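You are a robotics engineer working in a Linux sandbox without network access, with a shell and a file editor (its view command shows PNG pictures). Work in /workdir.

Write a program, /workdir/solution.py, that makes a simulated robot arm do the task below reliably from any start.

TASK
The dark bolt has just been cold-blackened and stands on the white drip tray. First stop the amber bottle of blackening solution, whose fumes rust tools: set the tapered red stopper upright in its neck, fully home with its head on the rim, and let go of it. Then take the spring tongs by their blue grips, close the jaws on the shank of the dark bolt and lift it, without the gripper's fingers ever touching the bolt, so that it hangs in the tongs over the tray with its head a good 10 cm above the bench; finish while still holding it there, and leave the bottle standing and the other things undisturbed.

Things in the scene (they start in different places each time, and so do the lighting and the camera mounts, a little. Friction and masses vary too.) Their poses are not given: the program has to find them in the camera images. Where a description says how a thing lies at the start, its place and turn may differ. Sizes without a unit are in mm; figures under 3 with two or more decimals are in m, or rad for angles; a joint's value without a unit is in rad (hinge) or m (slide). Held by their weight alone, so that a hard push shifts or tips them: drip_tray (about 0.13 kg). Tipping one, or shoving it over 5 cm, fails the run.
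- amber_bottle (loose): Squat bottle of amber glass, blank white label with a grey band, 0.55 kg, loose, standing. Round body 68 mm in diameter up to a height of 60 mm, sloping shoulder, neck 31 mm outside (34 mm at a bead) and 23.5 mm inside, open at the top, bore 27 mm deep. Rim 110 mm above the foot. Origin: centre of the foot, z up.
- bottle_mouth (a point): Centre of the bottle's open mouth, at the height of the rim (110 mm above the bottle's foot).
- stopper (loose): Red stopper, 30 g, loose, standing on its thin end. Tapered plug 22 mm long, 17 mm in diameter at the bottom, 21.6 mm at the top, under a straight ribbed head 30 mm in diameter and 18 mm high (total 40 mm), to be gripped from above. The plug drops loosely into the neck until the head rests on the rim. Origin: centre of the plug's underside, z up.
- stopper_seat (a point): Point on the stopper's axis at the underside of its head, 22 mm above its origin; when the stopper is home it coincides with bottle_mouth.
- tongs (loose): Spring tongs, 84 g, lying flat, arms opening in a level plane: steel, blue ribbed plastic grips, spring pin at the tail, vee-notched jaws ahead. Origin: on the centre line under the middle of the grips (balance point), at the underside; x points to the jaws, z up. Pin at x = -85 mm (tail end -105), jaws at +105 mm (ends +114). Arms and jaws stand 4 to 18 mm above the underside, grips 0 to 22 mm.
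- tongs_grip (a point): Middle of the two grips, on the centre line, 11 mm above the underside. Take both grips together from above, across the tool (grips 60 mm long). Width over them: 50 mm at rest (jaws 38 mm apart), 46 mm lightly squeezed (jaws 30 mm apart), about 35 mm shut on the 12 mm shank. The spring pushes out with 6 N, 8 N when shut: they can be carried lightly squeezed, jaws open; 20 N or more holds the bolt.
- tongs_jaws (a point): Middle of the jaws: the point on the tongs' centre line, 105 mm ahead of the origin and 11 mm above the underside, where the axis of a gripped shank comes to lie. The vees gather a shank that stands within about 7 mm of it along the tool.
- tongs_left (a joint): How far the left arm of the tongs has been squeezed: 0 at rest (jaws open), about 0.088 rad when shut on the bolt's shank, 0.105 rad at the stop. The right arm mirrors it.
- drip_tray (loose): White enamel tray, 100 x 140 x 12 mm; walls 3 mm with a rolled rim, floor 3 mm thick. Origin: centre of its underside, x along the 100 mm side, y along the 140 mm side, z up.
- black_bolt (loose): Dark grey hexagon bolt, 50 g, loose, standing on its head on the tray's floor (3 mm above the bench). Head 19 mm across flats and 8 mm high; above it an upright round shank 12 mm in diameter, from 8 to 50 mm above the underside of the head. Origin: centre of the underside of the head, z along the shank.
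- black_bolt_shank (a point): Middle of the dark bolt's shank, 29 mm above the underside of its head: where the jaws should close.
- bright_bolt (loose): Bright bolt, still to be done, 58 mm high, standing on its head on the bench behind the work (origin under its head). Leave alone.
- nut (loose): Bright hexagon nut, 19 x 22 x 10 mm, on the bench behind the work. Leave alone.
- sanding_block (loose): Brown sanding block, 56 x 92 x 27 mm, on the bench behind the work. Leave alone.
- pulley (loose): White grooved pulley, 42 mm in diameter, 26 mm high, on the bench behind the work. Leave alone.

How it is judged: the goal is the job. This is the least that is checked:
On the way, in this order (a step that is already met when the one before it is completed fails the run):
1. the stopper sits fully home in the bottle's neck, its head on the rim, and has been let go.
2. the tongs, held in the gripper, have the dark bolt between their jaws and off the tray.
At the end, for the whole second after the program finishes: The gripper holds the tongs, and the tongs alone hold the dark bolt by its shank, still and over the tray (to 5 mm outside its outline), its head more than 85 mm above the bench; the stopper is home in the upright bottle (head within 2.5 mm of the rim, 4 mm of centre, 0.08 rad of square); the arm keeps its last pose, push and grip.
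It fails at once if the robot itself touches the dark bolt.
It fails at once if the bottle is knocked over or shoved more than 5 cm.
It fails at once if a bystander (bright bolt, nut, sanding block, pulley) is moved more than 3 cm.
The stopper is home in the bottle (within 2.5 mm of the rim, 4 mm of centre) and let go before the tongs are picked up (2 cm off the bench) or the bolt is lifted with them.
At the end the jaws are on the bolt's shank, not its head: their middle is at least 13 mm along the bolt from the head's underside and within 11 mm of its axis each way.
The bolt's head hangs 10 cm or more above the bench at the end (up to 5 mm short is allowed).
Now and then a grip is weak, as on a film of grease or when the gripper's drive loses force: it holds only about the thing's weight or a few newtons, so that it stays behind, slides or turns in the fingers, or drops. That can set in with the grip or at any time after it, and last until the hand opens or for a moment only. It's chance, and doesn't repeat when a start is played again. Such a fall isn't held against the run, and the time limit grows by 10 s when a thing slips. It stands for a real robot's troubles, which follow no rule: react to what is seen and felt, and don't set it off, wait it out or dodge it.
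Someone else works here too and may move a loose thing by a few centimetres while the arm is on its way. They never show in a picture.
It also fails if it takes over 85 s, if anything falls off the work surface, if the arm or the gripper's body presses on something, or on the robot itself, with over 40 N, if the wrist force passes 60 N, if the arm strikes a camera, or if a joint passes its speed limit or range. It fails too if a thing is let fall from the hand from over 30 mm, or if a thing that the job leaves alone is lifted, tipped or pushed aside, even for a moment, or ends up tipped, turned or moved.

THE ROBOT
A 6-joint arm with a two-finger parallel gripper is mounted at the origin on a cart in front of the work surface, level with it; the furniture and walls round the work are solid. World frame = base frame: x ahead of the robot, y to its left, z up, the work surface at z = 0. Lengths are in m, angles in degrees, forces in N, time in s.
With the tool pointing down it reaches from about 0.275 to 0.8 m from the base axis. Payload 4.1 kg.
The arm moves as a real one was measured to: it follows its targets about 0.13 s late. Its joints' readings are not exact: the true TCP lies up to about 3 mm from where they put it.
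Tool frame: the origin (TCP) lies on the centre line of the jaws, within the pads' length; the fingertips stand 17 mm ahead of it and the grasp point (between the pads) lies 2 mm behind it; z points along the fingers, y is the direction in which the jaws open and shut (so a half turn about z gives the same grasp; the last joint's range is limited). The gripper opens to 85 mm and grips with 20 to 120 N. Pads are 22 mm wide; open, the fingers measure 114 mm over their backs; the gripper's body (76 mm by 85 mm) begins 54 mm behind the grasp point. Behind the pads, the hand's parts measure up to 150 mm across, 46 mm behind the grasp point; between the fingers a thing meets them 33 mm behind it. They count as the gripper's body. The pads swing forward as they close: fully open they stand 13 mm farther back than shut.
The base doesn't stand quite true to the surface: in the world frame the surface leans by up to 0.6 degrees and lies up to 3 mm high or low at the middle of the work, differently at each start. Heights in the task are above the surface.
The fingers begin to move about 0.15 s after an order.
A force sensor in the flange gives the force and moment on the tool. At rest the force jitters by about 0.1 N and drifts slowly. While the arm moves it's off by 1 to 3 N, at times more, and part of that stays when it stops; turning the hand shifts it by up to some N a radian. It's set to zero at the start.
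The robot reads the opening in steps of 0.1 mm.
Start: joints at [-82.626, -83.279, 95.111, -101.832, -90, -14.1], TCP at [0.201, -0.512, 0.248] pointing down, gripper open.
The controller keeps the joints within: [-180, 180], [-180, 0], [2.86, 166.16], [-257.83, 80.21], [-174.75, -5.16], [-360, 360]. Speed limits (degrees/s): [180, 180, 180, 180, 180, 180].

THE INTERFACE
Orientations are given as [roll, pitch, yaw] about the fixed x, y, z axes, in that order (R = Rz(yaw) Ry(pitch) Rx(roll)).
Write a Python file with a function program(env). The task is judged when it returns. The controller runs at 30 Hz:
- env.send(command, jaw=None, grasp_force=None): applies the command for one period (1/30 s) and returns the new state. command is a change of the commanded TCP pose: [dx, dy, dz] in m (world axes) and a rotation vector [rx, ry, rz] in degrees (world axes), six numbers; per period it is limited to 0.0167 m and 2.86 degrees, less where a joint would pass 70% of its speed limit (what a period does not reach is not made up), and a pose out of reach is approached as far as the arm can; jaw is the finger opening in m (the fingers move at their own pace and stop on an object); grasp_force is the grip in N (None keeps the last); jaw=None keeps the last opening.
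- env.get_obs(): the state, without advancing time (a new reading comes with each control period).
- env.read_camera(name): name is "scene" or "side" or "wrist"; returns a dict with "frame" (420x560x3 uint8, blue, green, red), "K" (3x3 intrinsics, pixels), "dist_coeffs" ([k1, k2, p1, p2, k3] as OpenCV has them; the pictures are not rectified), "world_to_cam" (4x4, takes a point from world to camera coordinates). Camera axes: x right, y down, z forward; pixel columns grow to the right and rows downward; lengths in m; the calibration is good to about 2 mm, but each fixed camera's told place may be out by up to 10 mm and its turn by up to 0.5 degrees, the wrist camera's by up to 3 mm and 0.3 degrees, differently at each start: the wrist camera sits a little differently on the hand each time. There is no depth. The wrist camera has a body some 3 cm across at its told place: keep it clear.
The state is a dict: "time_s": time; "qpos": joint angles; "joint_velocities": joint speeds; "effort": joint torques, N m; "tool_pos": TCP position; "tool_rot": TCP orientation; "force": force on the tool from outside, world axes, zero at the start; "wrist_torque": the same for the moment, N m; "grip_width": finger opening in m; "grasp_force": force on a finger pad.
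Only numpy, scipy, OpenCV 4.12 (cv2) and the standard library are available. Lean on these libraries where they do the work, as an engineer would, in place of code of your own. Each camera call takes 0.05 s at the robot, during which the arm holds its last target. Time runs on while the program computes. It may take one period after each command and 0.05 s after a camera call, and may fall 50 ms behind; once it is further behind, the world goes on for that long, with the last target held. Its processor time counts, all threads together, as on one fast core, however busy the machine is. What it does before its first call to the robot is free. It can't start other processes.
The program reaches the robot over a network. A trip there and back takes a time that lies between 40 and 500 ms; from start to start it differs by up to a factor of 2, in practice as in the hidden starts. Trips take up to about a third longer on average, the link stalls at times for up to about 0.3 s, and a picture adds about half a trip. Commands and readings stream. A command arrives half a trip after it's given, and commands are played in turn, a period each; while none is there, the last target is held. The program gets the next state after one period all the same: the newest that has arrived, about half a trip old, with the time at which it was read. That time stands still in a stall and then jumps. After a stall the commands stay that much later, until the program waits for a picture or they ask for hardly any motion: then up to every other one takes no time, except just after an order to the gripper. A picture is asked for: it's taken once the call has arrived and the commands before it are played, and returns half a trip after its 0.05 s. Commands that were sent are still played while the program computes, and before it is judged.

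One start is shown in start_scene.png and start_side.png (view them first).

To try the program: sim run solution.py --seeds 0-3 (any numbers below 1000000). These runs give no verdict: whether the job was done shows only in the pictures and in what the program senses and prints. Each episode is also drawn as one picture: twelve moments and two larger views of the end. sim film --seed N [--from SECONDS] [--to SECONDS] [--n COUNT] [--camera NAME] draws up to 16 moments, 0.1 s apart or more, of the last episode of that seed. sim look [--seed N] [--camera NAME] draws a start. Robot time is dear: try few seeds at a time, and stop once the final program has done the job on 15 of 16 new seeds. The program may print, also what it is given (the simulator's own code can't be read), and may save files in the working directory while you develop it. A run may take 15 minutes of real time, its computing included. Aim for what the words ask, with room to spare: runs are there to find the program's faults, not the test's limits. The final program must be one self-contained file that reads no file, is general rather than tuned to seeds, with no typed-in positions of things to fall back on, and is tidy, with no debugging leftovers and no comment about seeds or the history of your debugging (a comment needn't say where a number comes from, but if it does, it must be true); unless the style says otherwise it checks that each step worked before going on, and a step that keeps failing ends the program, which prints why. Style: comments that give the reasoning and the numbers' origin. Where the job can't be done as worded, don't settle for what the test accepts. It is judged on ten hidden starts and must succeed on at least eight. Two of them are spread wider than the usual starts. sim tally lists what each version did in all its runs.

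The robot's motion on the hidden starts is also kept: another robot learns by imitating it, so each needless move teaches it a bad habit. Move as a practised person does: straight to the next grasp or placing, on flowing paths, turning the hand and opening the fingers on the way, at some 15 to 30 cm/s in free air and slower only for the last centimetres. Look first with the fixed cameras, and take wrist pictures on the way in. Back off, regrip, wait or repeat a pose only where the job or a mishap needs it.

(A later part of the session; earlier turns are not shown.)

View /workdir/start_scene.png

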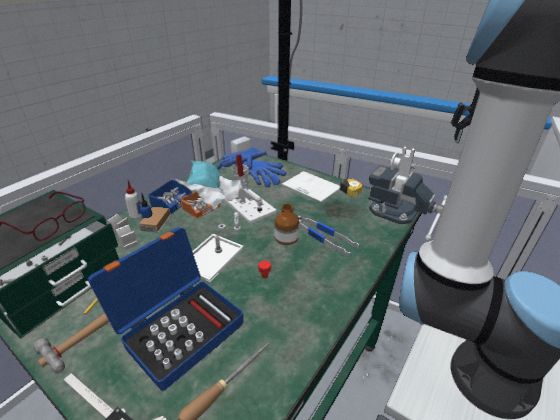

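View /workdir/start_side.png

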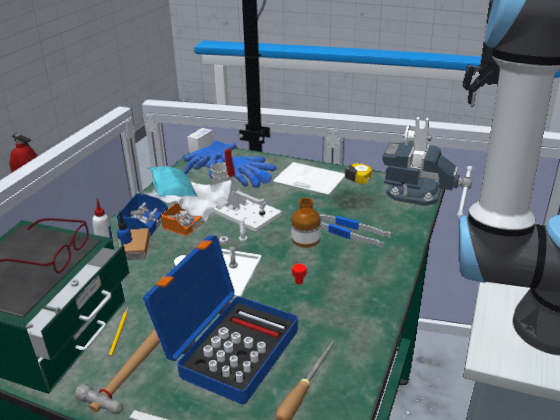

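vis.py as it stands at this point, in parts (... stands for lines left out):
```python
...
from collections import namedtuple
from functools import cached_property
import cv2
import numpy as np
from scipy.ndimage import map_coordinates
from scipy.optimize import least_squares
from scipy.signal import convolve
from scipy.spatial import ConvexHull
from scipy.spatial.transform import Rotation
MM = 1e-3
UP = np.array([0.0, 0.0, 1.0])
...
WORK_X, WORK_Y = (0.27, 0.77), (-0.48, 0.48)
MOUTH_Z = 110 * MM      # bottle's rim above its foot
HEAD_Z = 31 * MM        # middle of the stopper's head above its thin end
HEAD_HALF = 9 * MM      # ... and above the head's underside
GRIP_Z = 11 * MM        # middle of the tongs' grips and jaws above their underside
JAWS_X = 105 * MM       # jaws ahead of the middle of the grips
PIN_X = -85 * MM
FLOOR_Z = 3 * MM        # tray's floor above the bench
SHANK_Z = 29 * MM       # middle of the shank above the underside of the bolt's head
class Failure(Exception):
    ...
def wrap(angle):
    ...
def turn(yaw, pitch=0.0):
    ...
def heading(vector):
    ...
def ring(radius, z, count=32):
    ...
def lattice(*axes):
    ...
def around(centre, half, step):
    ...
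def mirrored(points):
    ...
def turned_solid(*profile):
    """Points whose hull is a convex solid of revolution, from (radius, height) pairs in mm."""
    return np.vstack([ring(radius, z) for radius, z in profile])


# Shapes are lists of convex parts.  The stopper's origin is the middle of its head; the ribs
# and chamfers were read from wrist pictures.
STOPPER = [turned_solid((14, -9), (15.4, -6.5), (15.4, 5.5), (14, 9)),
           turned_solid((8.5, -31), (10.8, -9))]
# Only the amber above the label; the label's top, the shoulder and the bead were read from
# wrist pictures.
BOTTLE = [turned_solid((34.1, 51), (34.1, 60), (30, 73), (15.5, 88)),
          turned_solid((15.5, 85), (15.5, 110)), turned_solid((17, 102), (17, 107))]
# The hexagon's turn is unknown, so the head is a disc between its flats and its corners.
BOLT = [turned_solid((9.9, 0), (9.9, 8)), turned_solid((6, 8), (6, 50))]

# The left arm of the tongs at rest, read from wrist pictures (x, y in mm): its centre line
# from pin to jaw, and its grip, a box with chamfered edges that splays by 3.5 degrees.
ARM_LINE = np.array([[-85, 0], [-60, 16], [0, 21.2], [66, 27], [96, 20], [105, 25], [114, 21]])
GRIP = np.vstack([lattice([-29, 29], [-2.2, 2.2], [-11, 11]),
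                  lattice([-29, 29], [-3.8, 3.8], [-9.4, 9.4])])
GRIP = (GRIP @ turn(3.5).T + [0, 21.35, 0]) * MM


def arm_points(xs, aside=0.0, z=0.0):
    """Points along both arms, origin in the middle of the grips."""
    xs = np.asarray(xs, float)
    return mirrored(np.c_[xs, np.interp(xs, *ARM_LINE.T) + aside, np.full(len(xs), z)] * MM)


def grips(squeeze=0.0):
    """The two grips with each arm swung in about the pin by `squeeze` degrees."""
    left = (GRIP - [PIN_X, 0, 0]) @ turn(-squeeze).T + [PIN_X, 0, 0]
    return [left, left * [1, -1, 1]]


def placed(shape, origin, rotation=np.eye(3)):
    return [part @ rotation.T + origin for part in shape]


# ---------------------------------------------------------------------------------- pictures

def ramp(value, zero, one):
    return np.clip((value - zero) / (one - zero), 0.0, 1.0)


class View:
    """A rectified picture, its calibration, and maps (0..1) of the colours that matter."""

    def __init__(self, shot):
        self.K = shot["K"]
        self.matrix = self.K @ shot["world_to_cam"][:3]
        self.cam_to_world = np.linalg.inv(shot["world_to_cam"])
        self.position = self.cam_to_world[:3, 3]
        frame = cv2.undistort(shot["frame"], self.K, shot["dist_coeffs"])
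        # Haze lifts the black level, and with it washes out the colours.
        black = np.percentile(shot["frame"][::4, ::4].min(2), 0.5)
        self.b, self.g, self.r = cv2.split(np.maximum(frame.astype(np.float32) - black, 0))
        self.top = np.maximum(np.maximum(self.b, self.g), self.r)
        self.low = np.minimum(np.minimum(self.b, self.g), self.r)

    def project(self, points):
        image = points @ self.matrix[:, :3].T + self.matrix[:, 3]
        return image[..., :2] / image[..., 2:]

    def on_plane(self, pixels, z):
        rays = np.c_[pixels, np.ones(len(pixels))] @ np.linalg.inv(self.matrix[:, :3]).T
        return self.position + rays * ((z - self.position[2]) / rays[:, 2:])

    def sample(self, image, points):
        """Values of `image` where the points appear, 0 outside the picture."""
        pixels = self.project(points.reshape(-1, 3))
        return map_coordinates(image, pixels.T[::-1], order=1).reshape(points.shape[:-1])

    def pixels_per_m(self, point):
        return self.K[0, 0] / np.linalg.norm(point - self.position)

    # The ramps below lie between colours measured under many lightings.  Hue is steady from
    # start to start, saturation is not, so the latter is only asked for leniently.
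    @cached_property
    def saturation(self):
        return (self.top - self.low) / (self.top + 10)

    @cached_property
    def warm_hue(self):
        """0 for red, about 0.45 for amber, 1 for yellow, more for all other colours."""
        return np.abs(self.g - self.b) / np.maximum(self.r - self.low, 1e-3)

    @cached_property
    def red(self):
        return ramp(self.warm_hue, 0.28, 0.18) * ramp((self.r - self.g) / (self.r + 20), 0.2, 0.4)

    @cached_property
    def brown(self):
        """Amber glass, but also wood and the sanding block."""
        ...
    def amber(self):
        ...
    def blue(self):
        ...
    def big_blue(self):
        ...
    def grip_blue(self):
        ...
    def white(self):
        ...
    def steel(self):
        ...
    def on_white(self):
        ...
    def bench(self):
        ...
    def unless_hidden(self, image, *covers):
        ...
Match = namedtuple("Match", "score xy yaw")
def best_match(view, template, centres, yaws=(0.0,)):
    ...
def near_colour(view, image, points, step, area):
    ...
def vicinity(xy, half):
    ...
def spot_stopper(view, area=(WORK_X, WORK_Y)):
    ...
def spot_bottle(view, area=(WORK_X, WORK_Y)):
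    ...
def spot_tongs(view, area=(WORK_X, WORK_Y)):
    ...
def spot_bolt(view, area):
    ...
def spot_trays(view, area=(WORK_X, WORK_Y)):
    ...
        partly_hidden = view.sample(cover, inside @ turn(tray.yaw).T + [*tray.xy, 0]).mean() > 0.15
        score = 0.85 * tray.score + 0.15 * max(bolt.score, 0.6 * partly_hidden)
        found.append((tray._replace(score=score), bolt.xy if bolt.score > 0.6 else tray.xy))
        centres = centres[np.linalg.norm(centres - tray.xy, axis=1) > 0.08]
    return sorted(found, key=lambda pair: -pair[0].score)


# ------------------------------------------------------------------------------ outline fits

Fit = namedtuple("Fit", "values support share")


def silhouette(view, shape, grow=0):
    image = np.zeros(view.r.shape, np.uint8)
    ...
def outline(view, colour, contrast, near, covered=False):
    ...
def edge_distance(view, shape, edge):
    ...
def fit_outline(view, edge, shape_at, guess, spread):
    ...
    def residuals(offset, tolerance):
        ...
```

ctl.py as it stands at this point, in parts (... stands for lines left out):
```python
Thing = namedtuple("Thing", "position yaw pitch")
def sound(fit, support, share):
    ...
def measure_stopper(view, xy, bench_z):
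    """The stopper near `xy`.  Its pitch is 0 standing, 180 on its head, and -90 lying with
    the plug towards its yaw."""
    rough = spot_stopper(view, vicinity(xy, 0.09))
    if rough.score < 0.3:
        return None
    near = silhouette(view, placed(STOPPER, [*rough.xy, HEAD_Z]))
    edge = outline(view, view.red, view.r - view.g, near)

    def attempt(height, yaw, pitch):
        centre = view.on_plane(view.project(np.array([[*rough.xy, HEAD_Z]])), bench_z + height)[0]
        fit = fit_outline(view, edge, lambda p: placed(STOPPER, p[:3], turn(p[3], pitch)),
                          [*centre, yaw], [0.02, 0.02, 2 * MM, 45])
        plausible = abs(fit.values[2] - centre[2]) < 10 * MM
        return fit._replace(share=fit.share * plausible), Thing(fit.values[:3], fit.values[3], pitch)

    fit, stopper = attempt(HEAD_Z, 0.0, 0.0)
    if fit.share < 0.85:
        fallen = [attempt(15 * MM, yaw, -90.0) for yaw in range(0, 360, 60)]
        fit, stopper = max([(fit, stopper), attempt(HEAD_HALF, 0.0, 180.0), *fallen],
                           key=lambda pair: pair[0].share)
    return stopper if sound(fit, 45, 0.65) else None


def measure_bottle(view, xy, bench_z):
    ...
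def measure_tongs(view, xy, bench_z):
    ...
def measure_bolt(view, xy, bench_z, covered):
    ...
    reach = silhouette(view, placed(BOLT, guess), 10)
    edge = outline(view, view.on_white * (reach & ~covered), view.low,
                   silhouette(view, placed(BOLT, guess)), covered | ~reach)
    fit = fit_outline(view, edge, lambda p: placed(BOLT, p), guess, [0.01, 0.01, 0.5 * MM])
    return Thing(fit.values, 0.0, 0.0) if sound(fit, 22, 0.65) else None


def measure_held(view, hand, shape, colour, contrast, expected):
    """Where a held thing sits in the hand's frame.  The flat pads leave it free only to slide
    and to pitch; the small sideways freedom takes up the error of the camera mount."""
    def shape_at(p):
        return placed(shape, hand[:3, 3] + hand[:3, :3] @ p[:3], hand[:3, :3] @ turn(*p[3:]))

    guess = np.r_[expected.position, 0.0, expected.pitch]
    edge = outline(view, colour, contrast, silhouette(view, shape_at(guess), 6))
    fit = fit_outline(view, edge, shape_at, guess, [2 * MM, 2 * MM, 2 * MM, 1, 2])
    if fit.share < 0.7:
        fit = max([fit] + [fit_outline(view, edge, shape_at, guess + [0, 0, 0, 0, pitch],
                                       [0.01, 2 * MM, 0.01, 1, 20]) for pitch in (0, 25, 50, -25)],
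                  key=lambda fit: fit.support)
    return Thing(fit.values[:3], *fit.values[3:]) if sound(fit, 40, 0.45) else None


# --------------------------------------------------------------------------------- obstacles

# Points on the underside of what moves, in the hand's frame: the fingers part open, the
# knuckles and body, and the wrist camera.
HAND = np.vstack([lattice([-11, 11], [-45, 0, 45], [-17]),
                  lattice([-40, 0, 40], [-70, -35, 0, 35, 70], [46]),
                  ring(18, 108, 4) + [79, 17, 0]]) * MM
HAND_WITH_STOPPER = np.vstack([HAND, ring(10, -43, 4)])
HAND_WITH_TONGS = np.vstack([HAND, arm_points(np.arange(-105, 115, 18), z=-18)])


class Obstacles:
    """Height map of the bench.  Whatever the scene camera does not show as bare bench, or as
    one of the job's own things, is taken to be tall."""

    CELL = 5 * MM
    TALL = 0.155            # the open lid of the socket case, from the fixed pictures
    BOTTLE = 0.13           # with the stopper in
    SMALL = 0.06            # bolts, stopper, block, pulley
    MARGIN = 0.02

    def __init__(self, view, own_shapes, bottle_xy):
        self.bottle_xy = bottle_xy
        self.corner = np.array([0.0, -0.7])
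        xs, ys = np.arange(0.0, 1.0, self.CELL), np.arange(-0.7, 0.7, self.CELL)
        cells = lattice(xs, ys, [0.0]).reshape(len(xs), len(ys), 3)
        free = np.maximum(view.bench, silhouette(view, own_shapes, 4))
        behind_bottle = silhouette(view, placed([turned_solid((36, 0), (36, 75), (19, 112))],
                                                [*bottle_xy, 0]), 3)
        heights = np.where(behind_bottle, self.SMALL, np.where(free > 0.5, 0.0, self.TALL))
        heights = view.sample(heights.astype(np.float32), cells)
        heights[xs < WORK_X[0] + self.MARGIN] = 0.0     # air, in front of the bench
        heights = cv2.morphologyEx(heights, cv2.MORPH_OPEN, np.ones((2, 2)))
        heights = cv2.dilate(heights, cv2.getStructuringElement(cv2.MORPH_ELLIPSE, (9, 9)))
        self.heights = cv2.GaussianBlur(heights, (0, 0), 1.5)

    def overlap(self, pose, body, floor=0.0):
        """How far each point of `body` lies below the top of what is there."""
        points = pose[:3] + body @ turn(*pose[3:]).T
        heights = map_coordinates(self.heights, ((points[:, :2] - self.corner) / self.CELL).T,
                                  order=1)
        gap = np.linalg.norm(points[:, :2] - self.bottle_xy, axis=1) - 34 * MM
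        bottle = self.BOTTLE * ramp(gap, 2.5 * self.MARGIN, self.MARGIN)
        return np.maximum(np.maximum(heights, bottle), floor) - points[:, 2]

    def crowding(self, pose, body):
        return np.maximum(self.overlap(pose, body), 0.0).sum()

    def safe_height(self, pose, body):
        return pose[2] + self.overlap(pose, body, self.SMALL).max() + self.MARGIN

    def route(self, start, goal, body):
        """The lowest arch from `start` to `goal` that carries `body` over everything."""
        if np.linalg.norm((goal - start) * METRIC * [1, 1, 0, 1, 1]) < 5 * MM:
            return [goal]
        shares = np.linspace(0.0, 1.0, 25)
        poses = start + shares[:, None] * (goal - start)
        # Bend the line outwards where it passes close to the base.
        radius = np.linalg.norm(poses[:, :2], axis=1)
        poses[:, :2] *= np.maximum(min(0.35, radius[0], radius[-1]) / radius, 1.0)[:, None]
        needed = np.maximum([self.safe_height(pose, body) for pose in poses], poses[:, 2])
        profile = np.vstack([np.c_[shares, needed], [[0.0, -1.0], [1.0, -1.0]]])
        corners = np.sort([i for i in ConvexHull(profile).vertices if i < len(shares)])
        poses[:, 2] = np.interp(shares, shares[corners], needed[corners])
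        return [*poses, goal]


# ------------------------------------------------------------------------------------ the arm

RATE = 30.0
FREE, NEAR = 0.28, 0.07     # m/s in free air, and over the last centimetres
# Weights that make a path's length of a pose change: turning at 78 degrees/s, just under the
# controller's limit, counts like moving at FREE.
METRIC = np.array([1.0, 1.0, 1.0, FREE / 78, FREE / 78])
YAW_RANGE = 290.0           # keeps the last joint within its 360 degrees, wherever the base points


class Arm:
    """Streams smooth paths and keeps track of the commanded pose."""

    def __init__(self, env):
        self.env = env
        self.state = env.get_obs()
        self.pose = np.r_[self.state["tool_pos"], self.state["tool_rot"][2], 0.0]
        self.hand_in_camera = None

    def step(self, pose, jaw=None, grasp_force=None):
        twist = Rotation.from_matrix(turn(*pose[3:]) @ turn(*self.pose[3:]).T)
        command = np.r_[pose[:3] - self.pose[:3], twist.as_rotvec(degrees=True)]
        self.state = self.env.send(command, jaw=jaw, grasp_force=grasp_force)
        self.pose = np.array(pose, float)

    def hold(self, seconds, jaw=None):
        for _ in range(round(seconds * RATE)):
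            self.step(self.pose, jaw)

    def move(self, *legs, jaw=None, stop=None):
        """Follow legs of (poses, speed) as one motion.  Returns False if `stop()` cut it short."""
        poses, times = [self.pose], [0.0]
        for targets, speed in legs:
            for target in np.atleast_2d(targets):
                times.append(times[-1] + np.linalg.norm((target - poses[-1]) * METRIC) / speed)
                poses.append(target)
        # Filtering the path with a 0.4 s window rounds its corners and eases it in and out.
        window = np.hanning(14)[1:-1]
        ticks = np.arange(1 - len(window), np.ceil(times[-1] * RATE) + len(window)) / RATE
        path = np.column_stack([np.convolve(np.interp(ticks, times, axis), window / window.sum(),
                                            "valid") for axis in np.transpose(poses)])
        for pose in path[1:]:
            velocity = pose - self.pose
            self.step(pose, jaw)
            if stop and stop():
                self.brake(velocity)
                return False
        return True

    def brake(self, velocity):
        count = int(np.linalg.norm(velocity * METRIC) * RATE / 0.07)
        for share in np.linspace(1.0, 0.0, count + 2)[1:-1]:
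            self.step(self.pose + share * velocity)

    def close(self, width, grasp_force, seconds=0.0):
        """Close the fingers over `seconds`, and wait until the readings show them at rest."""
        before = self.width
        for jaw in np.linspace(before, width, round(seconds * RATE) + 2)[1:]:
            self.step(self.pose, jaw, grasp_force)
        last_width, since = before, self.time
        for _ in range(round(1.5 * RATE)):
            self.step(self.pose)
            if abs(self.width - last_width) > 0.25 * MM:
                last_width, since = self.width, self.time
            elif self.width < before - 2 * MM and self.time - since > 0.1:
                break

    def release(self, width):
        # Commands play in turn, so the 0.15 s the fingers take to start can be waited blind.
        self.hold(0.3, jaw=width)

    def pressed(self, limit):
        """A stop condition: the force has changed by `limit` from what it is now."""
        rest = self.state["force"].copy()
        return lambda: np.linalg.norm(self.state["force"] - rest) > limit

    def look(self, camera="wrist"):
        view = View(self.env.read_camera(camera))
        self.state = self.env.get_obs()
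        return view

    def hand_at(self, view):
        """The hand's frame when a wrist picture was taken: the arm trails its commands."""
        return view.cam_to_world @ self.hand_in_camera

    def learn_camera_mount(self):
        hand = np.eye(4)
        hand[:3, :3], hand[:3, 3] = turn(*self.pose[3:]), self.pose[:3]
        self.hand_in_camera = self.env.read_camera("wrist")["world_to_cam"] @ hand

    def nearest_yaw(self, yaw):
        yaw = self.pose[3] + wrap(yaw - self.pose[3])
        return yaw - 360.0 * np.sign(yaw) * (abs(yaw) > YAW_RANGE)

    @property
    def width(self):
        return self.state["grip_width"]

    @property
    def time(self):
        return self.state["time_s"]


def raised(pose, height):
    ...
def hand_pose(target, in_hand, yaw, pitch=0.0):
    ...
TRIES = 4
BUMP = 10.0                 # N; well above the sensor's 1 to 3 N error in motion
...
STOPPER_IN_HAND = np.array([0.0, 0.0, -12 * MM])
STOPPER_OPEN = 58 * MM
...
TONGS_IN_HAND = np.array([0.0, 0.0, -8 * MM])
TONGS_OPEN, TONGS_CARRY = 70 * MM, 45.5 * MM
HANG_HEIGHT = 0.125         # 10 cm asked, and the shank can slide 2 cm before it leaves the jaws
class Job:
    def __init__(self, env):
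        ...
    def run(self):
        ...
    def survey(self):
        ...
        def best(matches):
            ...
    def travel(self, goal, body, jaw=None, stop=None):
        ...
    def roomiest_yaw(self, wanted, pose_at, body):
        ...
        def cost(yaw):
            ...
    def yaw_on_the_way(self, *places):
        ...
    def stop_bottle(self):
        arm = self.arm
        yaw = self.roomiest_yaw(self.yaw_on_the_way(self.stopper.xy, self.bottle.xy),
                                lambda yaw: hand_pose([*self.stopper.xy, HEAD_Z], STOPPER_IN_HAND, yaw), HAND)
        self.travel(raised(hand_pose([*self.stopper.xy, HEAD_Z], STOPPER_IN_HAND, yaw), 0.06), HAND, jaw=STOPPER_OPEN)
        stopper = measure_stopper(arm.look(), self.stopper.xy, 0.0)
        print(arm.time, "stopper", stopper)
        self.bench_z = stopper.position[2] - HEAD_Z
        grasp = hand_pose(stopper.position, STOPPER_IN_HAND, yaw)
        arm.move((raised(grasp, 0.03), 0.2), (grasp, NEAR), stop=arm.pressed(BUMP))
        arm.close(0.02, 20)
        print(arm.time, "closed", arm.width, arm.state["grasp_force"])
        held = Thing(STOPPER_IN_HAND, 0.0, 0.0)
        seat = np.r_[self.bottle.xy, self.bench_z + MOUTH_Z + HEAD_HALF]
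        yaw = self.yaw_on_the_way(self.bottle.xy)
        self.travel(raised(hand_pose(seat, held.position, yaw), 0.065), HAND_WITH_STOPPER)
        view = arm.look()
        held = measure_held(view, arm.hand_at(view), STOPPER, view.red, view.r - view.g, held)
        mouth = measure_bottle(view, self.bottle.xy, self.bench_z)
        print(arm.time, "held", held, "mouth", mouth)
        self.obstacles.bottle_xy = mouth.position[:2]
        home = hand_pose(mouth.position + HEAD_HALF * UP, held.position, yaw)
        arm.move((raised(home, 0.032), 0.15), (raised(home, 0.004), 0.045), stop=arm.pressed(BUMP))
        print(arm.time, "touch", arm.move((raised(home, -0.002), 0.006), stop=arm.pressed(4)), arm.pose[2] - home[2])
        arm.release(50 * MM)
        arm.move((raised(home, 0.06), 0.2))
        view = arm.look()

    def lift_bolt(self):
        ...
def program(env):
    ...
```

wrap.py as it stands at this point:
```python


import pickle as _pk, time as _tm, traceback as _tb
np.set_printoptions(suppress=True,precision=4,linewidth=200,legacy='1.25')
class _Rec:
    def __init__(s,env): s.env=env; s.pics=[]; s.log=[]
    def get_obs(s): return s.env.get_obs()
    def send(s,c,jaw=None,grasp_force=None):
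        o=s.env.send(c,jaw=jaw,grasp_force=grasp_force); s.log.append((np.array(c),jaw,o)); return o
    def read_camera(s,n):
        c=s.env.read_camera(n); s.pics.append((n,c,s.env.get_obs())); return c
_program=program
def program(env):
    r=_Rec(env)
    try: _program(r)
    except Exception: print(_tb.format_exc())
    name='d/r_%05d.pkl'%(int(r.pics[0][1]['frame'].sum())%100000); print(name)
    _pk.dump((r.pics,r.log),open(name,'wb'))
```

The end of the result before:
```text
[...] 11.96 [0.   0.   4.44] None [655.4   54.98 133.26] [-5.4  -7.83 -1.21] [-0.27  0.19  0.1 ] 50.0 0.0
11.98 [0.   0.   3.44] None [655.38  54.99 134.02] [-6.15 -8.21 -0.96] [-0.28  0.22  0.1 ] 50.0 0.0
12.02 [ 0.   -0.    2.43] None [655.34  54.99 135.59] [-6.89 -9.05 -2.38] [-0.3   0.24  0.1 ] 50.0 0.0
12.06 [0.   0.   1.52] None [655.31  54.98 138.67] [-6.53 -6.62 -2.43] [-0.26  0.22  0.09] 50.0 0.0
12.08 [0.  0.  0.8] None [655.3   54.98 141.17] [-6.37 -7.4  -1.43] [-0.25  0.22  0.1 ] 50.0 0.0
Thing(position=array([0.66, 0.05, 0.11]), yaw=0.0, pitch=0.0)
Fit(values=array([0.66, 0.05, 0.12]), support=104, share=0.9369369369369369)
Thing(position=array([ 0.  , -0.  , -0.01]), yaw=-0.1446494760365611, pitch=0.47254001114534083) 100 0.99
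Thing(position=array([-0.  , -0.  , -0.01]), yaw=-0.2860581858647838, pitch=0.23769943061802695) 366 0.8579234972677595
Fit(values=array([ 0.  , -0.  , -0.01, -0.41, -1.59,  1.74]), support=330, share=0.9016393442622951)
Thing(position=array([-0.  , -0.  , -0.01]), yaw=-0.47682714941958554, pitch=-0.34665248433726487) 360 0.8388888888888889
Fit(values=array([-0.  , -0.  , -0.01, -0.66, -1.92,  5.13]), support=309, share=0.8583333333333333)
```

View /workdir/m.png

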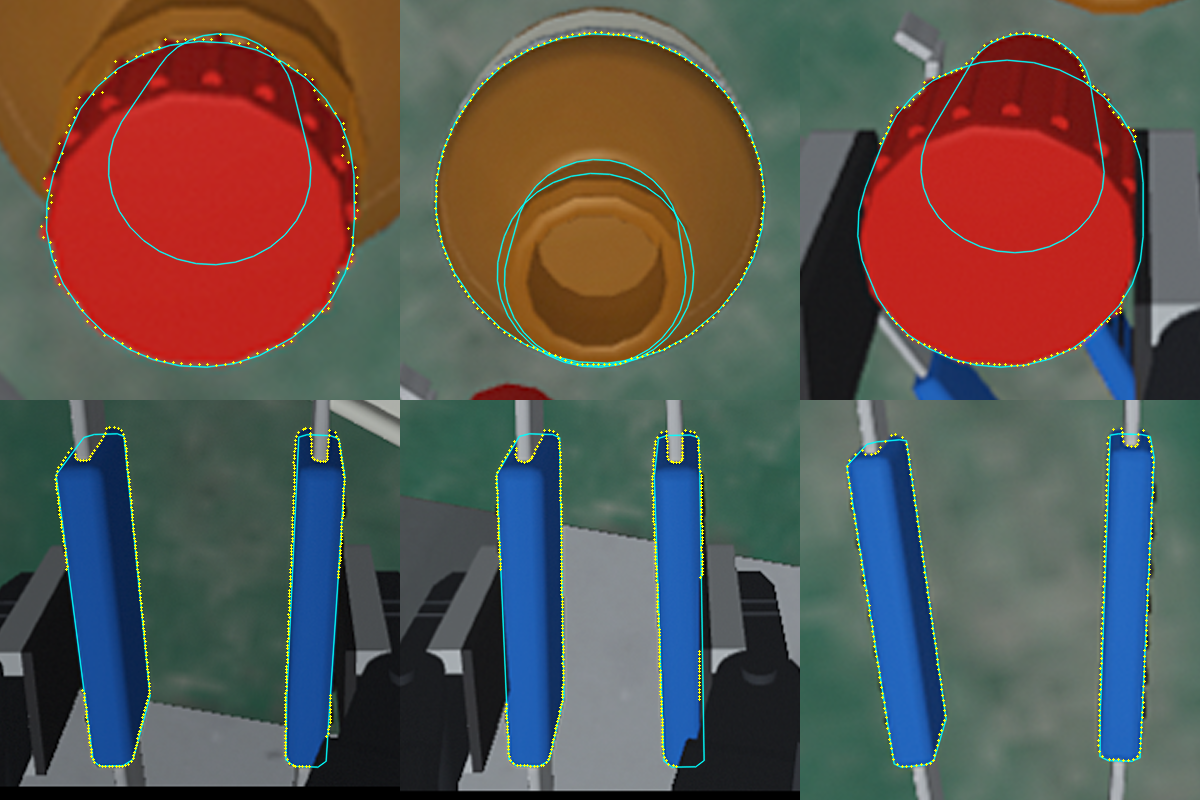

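```bash
cd /workdir; python3 - <<'E'
s=open('vis.py').read()
s=s.replace("lattice([-29, 29], [-2.2, 2.2]","lattice([-29.7, 29.7], [-2.2, 2.2]").replace("lattice([-29, 29], [-3.8, 3.8]","lattice([-29.7, 29.7], [-3.8, 3.8]").replace("[0, 21.35, 0]","[0, 21.25, 0]")
s=s.replace("(34.1, 51), (34.1, 60)","(33.9, 51), (33.9, 60)")
a=s.index("def grips("); b=s.index("def placed")
s=s[:a]+'''def both_arms(parts, squeeze):
    """Parts of the left arm and their mirror images, swung in by `squeeze` degrees."""
    left = [(part - [PIN_X, 0, 0]) @ turn(-squeeze).T + [PIN_X, 0, 0] for part in parts]
    return left + [part * [1, -1, 1] for part in left]


def grips(squeeze=0.0):
    return both_arms([GRIP], squeeze)


def steel_arms(squeeze):
    section = lattice([0], [-1.5, 1.5], [-7, 7])
    bars = [np.vstack([section + [*a, 0], section + [*b, 0]]) * MM
            for a, b in zip(ARM_LINE, ARM_LINE[1:])]
    return both_arms(bars, squeeze)


'''+s[b:]
s=s.replace('''    @cached_property
    def brown(self):''','''    @cached_property
    def redness(self):
        """Linear in the colours, and near 0 for amber glass as well as for grey."""
        return self.r - 2 * self.g + self.b

    @cached_property
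    def brown(self):''')
open('vis.py','w').write(s)

s=open('ctl.py').read()
s=s.replace("view.red, view.r - view.g","view.red, view.redness")
s=s.replace('''    def __init__(self, view, own_shapes, bottle_xy):
        self.bottle_xy = bottle_xy
''','''    def __init__(self, view, own_shapes, bottle_xy, bolt_xy):
        self.bottle_xy, self.bolt_xy = bottle_xy, bolt_xy
''')
s=s.replace('''        gap = np.linalg.norm(points[:, :2] - self.bottle_xy, axis=1) - 34 * MM
        bottle = self.BOTTLE * ramp(gap, 2.5 * self.MARGIN, self.MARGIN)
        return np.maximum(np.maximum(heights, bottle), floor) - points[:, 2]
''','''        for xy, radius, height in ((self.bottle_xy, 34 * MM, self.BOTTLE),
                                   (self.bolt_xy, 10 * MM, self.SMALL)):
            gap = np.linalg.norm(points[:, :2] - xy, axis=1) - radius
            heights = np.maximum(heights, height * ramp(gap, 2.5 * self.MARGIN, self.MARGIN))
        return np.maximum(heights, floor) - points[:, 2]
''')
s=s.replace('''    def pressed(self, limit):
        """A stop condition: the force has changed by `limit` from what it is now."""
        rest = self.state["force"].copy()
        return lambda: np.linalg.norm(self.state["force"] - rest) > limit
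''','''    def pressed(self, limit):
        """A stop condition: the upward force has risen by `limit` from what it is now."""
        rest = self.state["force"][2]
        return lambda: self.state["force"][2] - rest > limit

    def catch_up(self, stop):
        """Wait until the readings show the arm at its target.  Returns False if `stop()` fires."""
        for _ in range(round(RATE)):
            if stop():
                return False
            if np.linalg.norm(self.state["tool_pos"] - self.pose[:3]) < 0.15 * MM:
                break
            self.step(self.pose)
        return True

    def ease_off(self):
        """Take back what was commanded beyond a contact, as the readings came in late."""
        self.pose_shift = self.state["tool_pos"] - self.pose[:3]
        for pose in np.linspace(self.pose, np.r_[self.state["tool_pos"], self.pose[3:]], 4)[1:]:
            self.step(pose)
'''.replace('''        self.pose_shift = self.state["tool_pos"] - self.pose[:3]\n''',''))
s=s.replace('''        view = View(self.env.read_camera(camera))
        self.state = self.env.get_obs()
        return view

    def hand_at(self, view):
        """The hand's frame when a wrist picture was taken: the arm trails its commands."""
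        return view.cam_to_world @ self.hand_in_camera
''','''        view = View(self.env.read_camera(camera))
        self.state = self.env.get_obs()
        return view

    def hand_at(self, view):
        """The hand's frame when a wrist picture was taken: the arm trails its commands."""
        return view.cam_to_world @ self.hand_in_camera
''')
s=s.replace('''    @property
    def time(self):''','''    @property
    def grasp_force(self):
        return self.state["grasp_force"]

    @property
    def time(self):''')
s=s.replace('''def measure_held(view, hand, shape, colour, contrast, expected):''','''def in_world(shape, hand, held):
    """A held shape, placed by the hand's frame and by where it sits in that."""
    return placed(shape, hand[:3, 3] + hand[:3, :3] @ held.position,
                  hand[:3, :3] @ turn(held.yaw, held.pitch))


def measure_held(view, hand, shape, colour, contrast, expected):''')
s=s.replace("return placed(shape, hand[:3, 3] + hand[:3, :3] @ p[:3], hand[:3, :3] @ turn(*p[3:]))","return in_world(shape, hand, Thing(p[:3], *p[3:]))")
a=s.index("TRIES = 4")
s=s[:a]+'''TRIES = 5
DEADLINE = 78.0             # s; no new attempt is begun this close to the time limit
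SEEN = 0.6                  # least score of a rough match; look-alikes stay below it
BUMP = 10.0                 # N; well above the sensor's 1 to 3 N error in motion
TOUCH = 4.0                 # N; the arm gives about 1 mm for 8 N

# The fingertips stand 16 mm below the TCP at a 30 mm opening.  With the head's middle 12 mm
# below it they stay 5 mm above the head's underside, and so clear of the bottle's rim.
STOPPER_IN_HAND = np.array([0.0, 0.0, -12 * MM])
STOPPER_OPEN = 58 * MM
# At the tongs' width the tips stand about 15 mm below the TCP: this leaves 5 mm to the bench.
TONGS_IN_HAND = np.array([0.0, 0.0, -9 * MM])
TONGS_OPEN, TONGS_CARRY = 70 * MM, 45.5 * MM
# Shut on the shank with 50 N the opening reads 33.7 mm; at the tongs' stop it is 3 mm less.
CLAMP_FORCE = 50.0
ON_SHANK = (32.4 * MM, 35.5 * MM)
HANG_HEIGHT = 0.125         # 10 cm is asked, and the shank can slide 2 cm within the jaws


def squeeze_at(width):
    """How far each arm of the tongs is swung in at a finger opening, read from wrist pictures."""
    return np.interp(width, [30.5 * MM, 33.7 * MM, 45.6 * MM, 51 * MM], [6.0, 5.05, 1.8, 0.0])


def jaws_of(tongs):
    return tongs.position + turn(tongs.yaw, tongs.pitch)[:, 0] * JAWS_X


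class Job:
    def __init__(self, env):
        self.arm = Arm(env)
        self.bench_z = 0.0
        self.survey()

    def attempts(self, step):
        for _ in range(TRIES):
            if self.arm.time > DEADLINE:
                raise Failure(f"out of time while trying to {step}")
            yield
        raise Failure(f"could not {step} in {TRIES} tries")

    def report(self, text):
        print(f"{self.arm.time:5.1f} s  {text}")

    # ---- finding things and getting there

    def survey(self):
        """Rough places of everything from the fixed cameras."""
        views = [self.arm.look("scene"), self.arm.look("side")]
        self.arm.learn_camera_mount()

        def better(matches):
            # The scene camera is the nearer one, so its error of turn costs less.
            return int(matches[1].score > matches[0].score + 0.1)

        found = []
        for spot in (spot_stopper, spot_bottle, spot_tongs):
            matches = [spot(view) for view in views]
            found.append(matches[better(matches)])
        trays = [spot_trays(view) for view in views]
        tray, self.bolt_xy = trays[better([pairs[0][0] for pairs in trays])][0]
        stopper, bottle, tongs = found
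        own = (placed(STOPPER, [*stopper.xy, HEAD_Z])
               + placed([lattice([-105, 114], [-28, 28], [0, 22]) * MM], [*tongs.xy, 0],
                        turn(tongs.yaw))
               + placed([lattice([-55, 55], [-75, 75], [0, 12]) * MM], [*tray.xy, 0],
                        turn(tray.yaw))
               + placed(BOLT, [*self.bolt_xy, FLOOR_Z]))
        self.obstacles = Obstacles(views[0], own, bottle.xy, self.bolt_xy)
        # What neither camera shows is looked for from above, before anything is in the hand.
        self.stopper, self.bottle, self.tongs = (
            match if match.score > SEEN else self.search(spot, name)
            for match, spot, name in zip(found, (spot_stopper, spot_bottle, spot_tongs),
                                         ("stopper", "bottle", "tongs")))
        self.obstacles.bottle_xy = self.bottle.xy
        DBG("rough", self.stopper, self.bottle, self.tongs, tray, self.bolt_xy)

    def search(self, spot, name, body=HAND, not_at=None):
        """Look for a thing from where the hand is, then with the fixed cameras, then from high
        above the bench.  `not_at` is a place where a closer look has already drawn a blank."""
        def views():
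            for camera in ("wrist", "scene", "side"):
                yield self.arm.look(camera)
            # From 0.33 m up one picture covers about 0.4 x 0.5 m.
            spots = [self.arm.pose[:2]] + [[0.5, y] for y in (-0.2, 0.0, 0.2)]
            for xy in spots:
                self.travel(np.r_[xy, 0.33, self.arm.pose[3], 0.0], body)
                yield self.arm.look()

        self.report(f"looking for the {name}")
        for view in views():
            match = spot(view)
            if match.score > SEEN and (not_at is None or np.linalg.norm(match.xy - not_at) > 0.015):
                return match
        raise Failure(f"the {name} cannot be found")

    def travel(self, goal, body, jaw=None, stop=None):
        """Leave straight upwards, then arch over to `goal`."""
        start = self.arm.pose.copy()
        if np.linalg.norm((goal - start) * METRIC) < 3 * MM:
            return True
        start[2] += np.clip(self.obstacles.safe_height(start, body) - start[2], 0.0, 0.04)
        return self.arm.move(([start, *self.obstacles.route(start, goal, body)], FREE),
                             jaw=jaw, stop=stop)

    def viewpoint(self, pose, height, body):
        """`height` above `pose`, or more if something is in the way there."""
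        pose = raised(pose, height)
        return raised(pose, max(self.obstacles.overlap(pose, body).max() + 0.01, 0.0))

    def descend(self, goal, last):
        """Line up `last` above `goal` and come straight down.  Returns False after a bump."""
        arm = self.arm
        above = raised(goal, last)
        # A large correction is made before most of the descent, not during it.
        if np.linalg.norm((above - arm.pose) * METRIC * [1, 1, 0, 1, 1]) > 0.06:
            above[2] = max(above[2], arm.pose[2] - 0.01)
        if arm.move(([above, raised(goal, last)], 0.2), (goal, NEAR), stop=arm.pressed(BUMP)):
            return True
        self.report("bumped into something on the way down")
        arm.ease_off()
        return False

    def awkwardness(self, pose, body):
        """How crowded the hand is at `pose`, and how far the wrist (25 cm up the tool's axis)
        is outside its comfortable reach."""
        radius = np.linalg.norm((pose[:3] + turn(*pose[3:]) @ (0.25 * UP))[:2])
        return self.obstacles.crowding(pose, body) + 20 * max(0.32 - radius, radius - 0.76, 0.0)

    def best_yaw(self, wanted, poses_at, body):
        """A yaw near `wanted` that leaves room at each of `poses_at(yaw)`.  One point of the
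        body in a tall obstacle counts about as much as a third of a turn."""
        def cost(yaw):
            poses = np.atleast_2d(poses_at(yaw))
            return (sum(self.awkwardness(pose, body) for pose in poses) + abs(yaw - wanted) / 900
                    + 0.2 * np.linalg.norm(poses[0, :2] - self.arm.pose[:2]))

        yaws = wanted + np.arange(-180.0, 180.0, 10.0)
        return min(yaws[np.abs(yaws) < YAW_RANGE], key=cost)

    def yaw_on_the_way(self, *places):
        """Share the turn towards the tongs' heading among the moves that lead to them."""
        lengths = np.linalg.norm(np.diff([self.arm.pose[:2], *places, self.tongs.xy], axis=0), axis=1)
        yaw = self.arm.pose[3]
        return yaw + (self.arm.nearest_yaw(self.tongs.yaw) - yaw) * lengths[0] / lengths.sum()

    # ---- the stopper

    def stop_bottle(self):
        for _ in self.attempts("seat the stopper"):
            held = self.take_stopper()
            if held and self.seat_stopper(held):
                self.report("the stopper is home")
                return

    def find_stopper(self):
        for _ in self.attempts("get a good view of the stopper"):
            def grasp(yaw):
                return hand_pose([*self.stopper.xy, self.bench_z + HEAD_Z], STOPPER_IN_HAND, yaw)

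            yaw = self.best_yaw(self.yaw_on_the_way(self.stopper.xy, self.bottle.xy), grasp, HAND)
            self.travel(self.viewpoint(grasp(yaw), 0.06, HAND), HAND, jaw=STOPPER_OPEN)
            stopper = measure_stopper(self.arm.look(), self.stopper.xy, self.bench_z)
            DBG(self.arm.time, "stopper", stopper)
            if stopper:
                self.stopper = self.stopper._replace(xy=stopper.position[:2])
                return stopper
            self.stopper = self.search(spot_stopper, "stopper", not_at=self.stopper.xy)

    def take_stopper(self):
        """Returns how the stopper sits in the hand, or None if the grasp came to nothing."""
        stopper = self.find_stopper()
        if stopper.pitch != 0.0:
            raise Failure("the stopper has fallen over")
        self.bench_z = stopper.position[2] - HEAD_Z
        return self.grip_stopper(stopper, self.arm.pose[3], 0.0)

    def grip_stopper(self, stopper, yaw, pitch):
        arm = self.arm
        if not self.descend(hand_pose(stopper.position, STOPPER_IN_HAND, yaw, pitch), 0.028):
            return None
        arm.close(20 * MM, 20.0)
        DBG(arm.time, "closed", arm.width, arm.grasp_force)
        if not 26 * MM < arm.width < 33 * MM:
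            self.report("the fingers did not close on the stopper's head")
            arm.release(STOPPER_OPEN)
            return None
        return Thing(STOPPER_IN_HAND, 0.0, stopper.pitch - pitch)

    def stopper_lost(self):
        return self.arm.width < 24 * MM

    def seat_stopper(self, held):
        """Carry the stopper to the bottle, set it in and let go.  True if it is then home."""
        arm = self.arm
        for _ in self.attempts("find the bottle's neck"):
            def home_at(yaw):
                seat = np.r_[self.bottle.xy, self.bench_z + MOUTH_Z + HEAD_HALF]
                return hand_pose(seat, held.position, yaw, -held.pitch)

            yaw = self.best_yaw(self.yaw_on_the_way(self.bottle.xy), home_at, HAND)
            # From 65 mm up the stopper does not yet hide the bottle.
            if not self.travel(raised(home_at(yaw), 0.065), HAND_WITH_STOPPER,
                               stop=self.stopper_lost):
                break
            view = arm.look()
            held = measure_held(view, arm.hand_at(view), STOPPER, view.red, view.redness, held)
            mouth = measure_bottle(view, self.bottle.xy, self.bench_z)
            DBG(arm.time, "held", held, "mouth", mouth)
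            if self.stopper_lost() or not held:
                break
            if not mouth:
                self.bottle = self.search(spot_bottle, "bottle", HAND_WITH_STOPPER, self.bottle.xy)
                self.obstacles.bottle_xy = self.bottle.xy
                continue
            self.bottle = self.bottle._replace(xy=mouth.position[:2])
            self.obstacles.bottle_xy = self.bottle.xy
            # The plug has 3 mm of play on entering and finds its own way at a small tilt.
            pitch = -held.pitch if abs(held.pitch) > 3.0 else 0.0
            home = hand_pose(mouth.position + HEAD_HALF * UP, held.position, yaw, pitch)
            if self.lower_into_neck(home) or self.stopper_lost():
                arm.release(50 * MM)
                arm.move((raised(arm.pose, 0.06), 0.2))
                if self.stopper_is_home(mouth):
                    return True
                break
            self.report("the stopper did not go in")
        self.report("the stopper has slipped")
        arm.release(STOPPER_OPEN)
        self.stopper = self.search(spot_stopper, "stopper")
        return False

    def lower_into_neck(self, home):
        """True once the head is felt on the rim, at about the height at which it was seen."""
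        arm = self.arm
        touched, bumped = arm.pressed(TOUCH), arm.pressed(BUMP)
        # The readings come half a second late, so each creep ends just past the expected touch.
        free = arm.move((raised(home, 0.032), 0.15), (raised(home, 3 * MM), 0.045),
                        (raised(home, -1 * MM), 0.012),
                        stop=lambda: bumped() or self.stopper_lost()) and arm.catch_up(touched)
        for depth in (2.5 * MM, 4 * MM, 5.5 * MM):
            free = free and arm.move((raised(home, -depth), 0.012)) and arm.catch_up(touched)
        DBG(arm.time, "touch", free, arm.state["tool_pos"] - home[:3], arm.state["force"])
        if free or self.stopper_lost():
            return False
        height = arm.state["tool_pos"][2] - home[2]
        arm.ease_off()
        return height < 5 * MM

    def stopper_is_home(self, mouth):
        view = self.arm.look()
        mouth = measure_bottle(view, mouth.position[:2], self.bench_z) or mouth
        seat = mouth.position + HEAD_HALF * UP
        edge = outline(view, view.red, view.redness, silhouette(view, placed(STOPPER, seat)))
        fit = fit_outline(view, edge, lambda p: placed(STOPPER, p), seat, [3 * MM] * 3)
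        error = fit.values - seat
        DBG(self.arm.time, "home", error, fit[1:])
        self.obstacles.bottle_xy = seat[:2]
        # The picture gives heights to about 2 mm; a plug that is that far in drops home.
        return sound(fit, 40, 0.6) and np.linalg.norm(error[:2]) < 4 * MM and error[2] < 6 * MM

    # ---- the tongs and the bolt

    def lift_bolt(self):
        for _ in self.attempts("lift the bolt with the tongs"):
            held = self.take_tongs()
            if held and self.use_tongs(held):
                self.report("the bolt hangs in the tongs over the tray")
                return

    def take_tongs(self):
        """Returns how the tongs sit in the hand, or None if the grasp came to nothing."""
        arm = self.arm
        for _ in self.attempts("get a good view of the tongs"):
            grasp = hand_pose([*self.tongs.xy, self.bench_z + GRIP_Z], TONGS_IN_HAND,
                              arm.nearest_yaw(self.tongs.yaw))
            self.travel(self.viewpoint(grasp, 0.075, HAND), HAND, jaw=TONGS_OPEN)
            tongs = measure_tongs(arm.look(), self.tongs.xy, self.bench_z)
            DBG(arm.time, "tongs", tongs)
            if tongs:
                break
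            self.tongs = self.search(spot_tongs, "tongs", not_at=self.tongs.xy)
        self.tongs = self.tongs._replace(xy=tongs.position[:2], yaw=tongs.yaw)
        # Tongs that have fallen may lie aslant on the tray's rim.
        pitch = tongs.pitch if abs(tongs.pitch) > 3.0 else 0.0
        grasp = hand_pose(tongs.position, TONGS_IN_HAND, arm.nearest_yaw(tongs.yaw), pitch)
        if not self.descend(grasp, 0.03):
            return None
        arm.close(TONGS_CARRY, 20.0)
        DBG(arm.time, "closed", arm.width, arm.grasp_force)
        if self.tongs_lost() or arm.width > TONGS_CARRY + 2 * MM:
            self.report("the fingers do not feel the tongs' spring")
            arm.release(TONGS_OPEN)
            return None
        self.tongs_rest = tongs
        return Thing(TONGS_IN_HAND, 0.0, 0.0)

    def tongs_lost(self):
        """Their spring pushes on the pads with 6 N for as long as they are there."""
        return self.arm.grasp_force < 1.5

    def look_at_tongs(self, expected):
        view = self.arm.look()
        held = measure_held(view, self.arm.hand_at(view), grips(squeeze_at(self.arm.width)),
                            view.blue, view.b - view.g, expected)
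        DBG(self.arm.time, "held", held, self.arm.width, self.arm.grasp_force)
        return view, held

    def use_tongs(self, held):
        """Carry the tongs to the bolt, clamp it and lift it.  False if they must be taken anew."""
        arm = self.arm
        for _ in self.attempts("close the jaws on the bolt"):
            def poses_at(yaw):
                # The camera cannot see as far ahead as the jaws, so they first pass over the
                # bolt, which then shows between the arms.
                shank = np.r_[self.bolt_xy, self.bench_z + FLOOR_Z + SHANK_Z]
                return (raised(hand_pose(shank, jaws_of(held) - [0.04, 0.008, 0], yaw), 0.065),
                        hand_pose(shank, jaws_of(held), yaw))

            yaw = self.best_yaw(arm.pose[3], poses_at, HAND_WITH_TONGS)
            arrived = self.travel(self.viewpoint(poses_at(yaw)[0], 0.0, HAND_WITH_TONGS),
                                  HAND_WITH_TONGS, stop=self.tongs_lost)
            view, seen = self.look_at_tongs(held)
            if not seen or self.tongs_lost() or self.has_shifted(seen):
                return self.let_go_of_tongs(seen)
            held = seen
            if not arrived:
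                continue
            arms = in_world(steel_arms(squeeze_at(arm.width)), arm.hand_at(view), held)
            bolt = measure_bolt(view, self.bolt_xy, self.bench_z, silhouette(view, arms, 5))
            DBG(arm.time, "bolt", bolt)
            if not bolt:
                self.bolt_xy = self.search(spot_bolt_on_tray, "bolt", HAND_WITH_TONGS,
                                           self.bolt_xy).xy
                self.obstacles.bolt_xy = self.bolt_xy
                continue
            moved = np.linalg.norm(bolt.position[:2] - self.bolt_xy)
            self.bolt_xy = self.obstacles.bolt_xy = bolt.position[:2]
            if moved > 0.02:
                yaw = self.best_yaw(yaw, lambda yaw: poses_at(yaw)[1], HAND_WITH_TONGS)
            if not self.descend(poses_at(yaw)[1], 0.04):
                continue
            # Shut over half a second: the jaws move twice as fast as the fingers.
            arm.close(28 * MM, CLAMP_FORCE, 0.5)
            DBG(arm.time, "clamped", arm.width, arm.grasp_force)
            if arm.grasp_force < 20.0:
                return self.let_go_of_tongs(self.look_at_tongs(held)[1])
            if self.jaws_on_shank() and self.raise_bolt(held):
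                return True
            self.report("the bolt is not in the jaws")
            arm.release(TONGS_CARRY)

    def has_shifted(self, held):
        return abs(held.pitch) > 6.0 or np.linalg.norm(held.position - TONGS_IN_HAND) > 8 * MM

    def jaws_on_shank(self):
        return ON_SHANK[0] < self.arm.width < ON_SHANK[1]

    def raise_bolt(self, held):
        arm = self.arm
        top = raised(arm.pose, HANG_HEIGHT - FLOOR_Z)
        if not arm.move((raised(arm.pose, 0.01), NEAR), (top, 0.18),
                        stop=lambda: not self.jaws_on_shank()):
            return False
        _, held = self.look_at_tongs(held)
        return bool(held) and self.jaws_on_shank()

    def let_go_of_tongs(self, held):
        """A grip that has slipped is not trusted with the bolt.  If the tongs are still in the
        hand, lay them down where they came from; otherwise see where they fell."""
        arm = self.arm
        self.report("the tongs have slipped")
        if held and not self.tongs_lost():
            rest = self.tongs_rest
            pose = hand_pose(rest.position + 5 * MM * UP, held.position, arm.nearest_yaw(rest.yaw),
                             np.clip(-held.pitch, -45.0, 45.0))
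            if self.travel(raised(pose, 0.07), HAND_WITH_TONGS, stop=self.tongs_lost):
                self.descend(pose, 0.03)
                arm.release(TONGS_OPEN)
                return False
        arm.release(TONGS_OPEN)
        self.tongs = self.search(spot_tongs, "tongs")
        return False


def program(env):
    try:
        job = Job(env)
        job.stop_bottle()
        job.lift_bolt()
    except Failure as reason:
        print("Stopped:", reason)
'''
open('ctl.py','w').write(s)
s=open('vis.py').read()
s=s.replace('''# ------------------------------------------------------------------------------ outline''','''def spot_bolt_on_tray(view):
    tray, bolt_xy = spot_trays(view)[0]
    return tray._replace(xy=bolt_xy)


# ------------------------------------------------------------------------------ outline''')
open('vis.py','w').write(s)
s=open('wrap.py').read()
s=s.replace("class _Rec","def DBG(*a): print(*[str(x).replace('array','').replace('position=','').replace('Thing','').replace('Match','') if not isinstance(x,float) else '%.4f'%x for x in a])\nThing.__repr__=lambda t:'%s y%.1f p%.1f'%((t.position*1e3).round(1),t.yaw,t.pitch)\nMatch.__repr__=lambda t:'%.2f%s y%.0f'%(t.score,(t.xy*1e3).round(),t.yaw)\nclass _Rec")
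open('wrap.py','w').write(s)
E
cat vis.py ctl.py wrap.py > dev.py; sim run dev.py --seeds 1-4
```

```text
seed 1: ran (24.62 s, 0.31 s of it while the program computed)
  peaks (forces smoothed over 0.04 s; joint_speed as a share of its limit): {'wrist_N': 21.48, 'joint_speed': 0.43}
  printed:
    rough 1.00[538.  92.] y0 1.00[460. -95.] y-55 0.78[ 483. -225.] y357 0.93[660.  70.] y15 [0.672 0.054]
    5.4333 stopper [543.1  84.1  31.5] y0.9 p0.0
    7.2000 closed 0.0289 20.5316
    9.5000 held [  0.    1.6 -12.6] y-0.1 p0.4 mouth [ 459.6 -101.3  109.7] y0.0 p0.0
    11.2333 touch False [-0.      0.      0.0007] [0.6136 1.376  5.5377]
    12.9000 home [ 0.0001  0.0002 -0.0005] (105, 0.9375)
     12.9 s  the stopper is home
    14.6917 tongs [ 478.4 -225.3   11.1] y-4.3 p-0.1
    16.5917 closed 0.0457 7.0128
    19.1583 held [-0.5  1.6 -8.8] y0.1 p-2.9 0.0456 5.9793
    19.1583 bolt [673.7  50.    3.4] y0.0 p0.0
    21.4083 clamped 0.0336 49.8458
    23.1500 held [ -2.1   1.8 -11.4] y0.2 p-2.6 0.0336 49.7268
     23.1 s  the bolt hangs in the tongs over the tray
    d/r_19839.pkl
seed 2: ran (22.47 s, 0.55 s of it while the program computed)
  peaks (forces smoothed over 0.04 s; joint_speed as a share of its limit): {'wrist_N': 24.13, 'joint_speed': 0.44}; upsets: ['stopper was moved 19 mm at 4.3 s']
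  printed:
    rough 1.00[550.  52.] y0 1.00[485. -40.] y-52 0.89[ 417. -210.] y93 0.92[ 550. -200.] y165 [ 0.542 -0.224]
    5.1250 stopper [579.5  25.4  30.6] y3.0 p0.0
    6.8917 closed 0.0289 20.7416
    8.6250 held [ -0.6  -0.7 -12.6] y-0.1 p0.1 mouth [501.  -66.5 106.9] y0.0 p0.0
    10.2917 touch False [ 0.    -0.     0.001] [-3.1823  1.6797  8.6121]
    11.7500 home [ 0.0002 -0.0008 -0.0004] (103, 0.9363636363636364)
     11.8 s  the stopper is home
    13.3500 tongs [ 427.3 -232.     7.4] y92.0 p-0.4
    15.1750 closed 0.0457 7.3586
    17.2000 held [ 0.1 -0.9 -7.8] y-0.7 p-2.3 0.0456 6.0597
    17.2000 bolt [ 555.7 -250.1    2.4] y0.0 p0.0
    19.3917 clamped 0.0342 37.2822
    21.0583 held [ -1.8  -0.7 -11.8] y-1.0 p-3.4 0.0337 50.0761
     21.1 s  the bolt hangs in the tongs over the tray
    d/r_18775.pkl
seed 3: ran (21.92 s, 0.5 s of it while the program computed)
  peaks (forces smoothed over 0.04 s; joint_speed as a share of its limit): {'wrist_N': 10.41, 'joint_speed': 0.29}; upsets: ['stopper was moved 25 mm at 3.4 s']
  printed:
    rough 1.00[518. 100.] y0 0.94[ 630. -270.] y-53 0.78[ 501. -177.] y210 0.94[460. -40.] y0 [ 0.45  -0.036]
    4.6417 stopper [505.8 120.1  28.6] y-2.2 p0.0
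    6.3417 closed 0.0289 19.8428
    9.0167 held [ -0.2  -0.3 -12.5] y0.1 p0.6 mouth [ 633.1 -282.8  107.2] y0.0 p0.0
    10.6500 touch False [ 0.     -0.      0.0003] [-1.2617 -1.1386  4.1568]
    12.0750 home [ 0.0009  0.     -0.0017] (108, 0.9642857142857143)
     12.1 s  the stopper is home
    13.6167 tongs [ 495.9 -178.4    7.4] y210.5 p0.2
    15.4083 closed 0.0457 7.0873
    17.0333 held [-0.5 -0.6 -8.4] y-0.2 p-1.4 0.0456 5.9063
    17.0333 bolt [448.4 -40.9   0.2] y0.0 p0.0
    19.0333 clamped 0.0336 49.7233
    20.5250 held [ -1.8  -0.4 -11.1] y-0.5 p-2.8 0.0336 49.7745
     20.5 s  the bolt hangs in the tongs over the tray
    d/r_13630.pkl
seed 4: ran (25.58 s, 0.66 s of it while the program computed)
  peaks (forces smoothed over 0.04 s; joint_speed as a share of its limit): {'wrist_N': 9.35, 'joint_speed': 0.46}
  printed:
    rough 1.00[518.  28.] y0 0.82[495. -50.] y-55 0.86[ 492. -303.] y177 0.80[ 580. -190.] y165 [ 0.592 -0.174]
    6.4000 stopper [518.8  36.7  31.2] y-4.8 p0.0
    8.1417 closed 0.0289 21.5355
    9.9333 held [  0.8  -0.5 -11.4] y0.1 p1.4 mouth [494.7 -42.9 109.4] y0.0 p0.0
    11.9333 touch False [ 0.0001 -0.0001 -0.0001] [4.9297 3.5412 5.2325]
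    13.5417 home [ 0.0006 -0.0013 -0.0005] (105, 0.9292035398230089)
     13.5 s  the stopper is home
    15.8167 tongs [ 489.4 -286.8   11.6] y176.3 p-0.4
    17.8000 closed 0.0456 6.8859
    20.3500 held [-1.4 -0.4 -8.7] y-0.3 p-1.8 0.0456 5.8478
    20.3500 bolt [ 591.  -163.7    3.1] y0.0 p0.0
    22.4750 clamped 0.0337 49.8904
    24.1250 held [ -2.9  -0.3 -12. ] y-0.6 p-2.8 0.0337 49.7553
     24.1 s  the bolt hangs in the tongs over the tray
    d/r_90066.pkl
seed 1 drawn, picture: /workdir/pics/film_7_1.png
seed 2 drawn, picture: /workdir/pics/film_7_2.png
seed 3 drawn, picture: /workdir/pics/film_7_3.png
seed 4 drawn, picture: /workdir/pics/film_7_4.png
4 run
```

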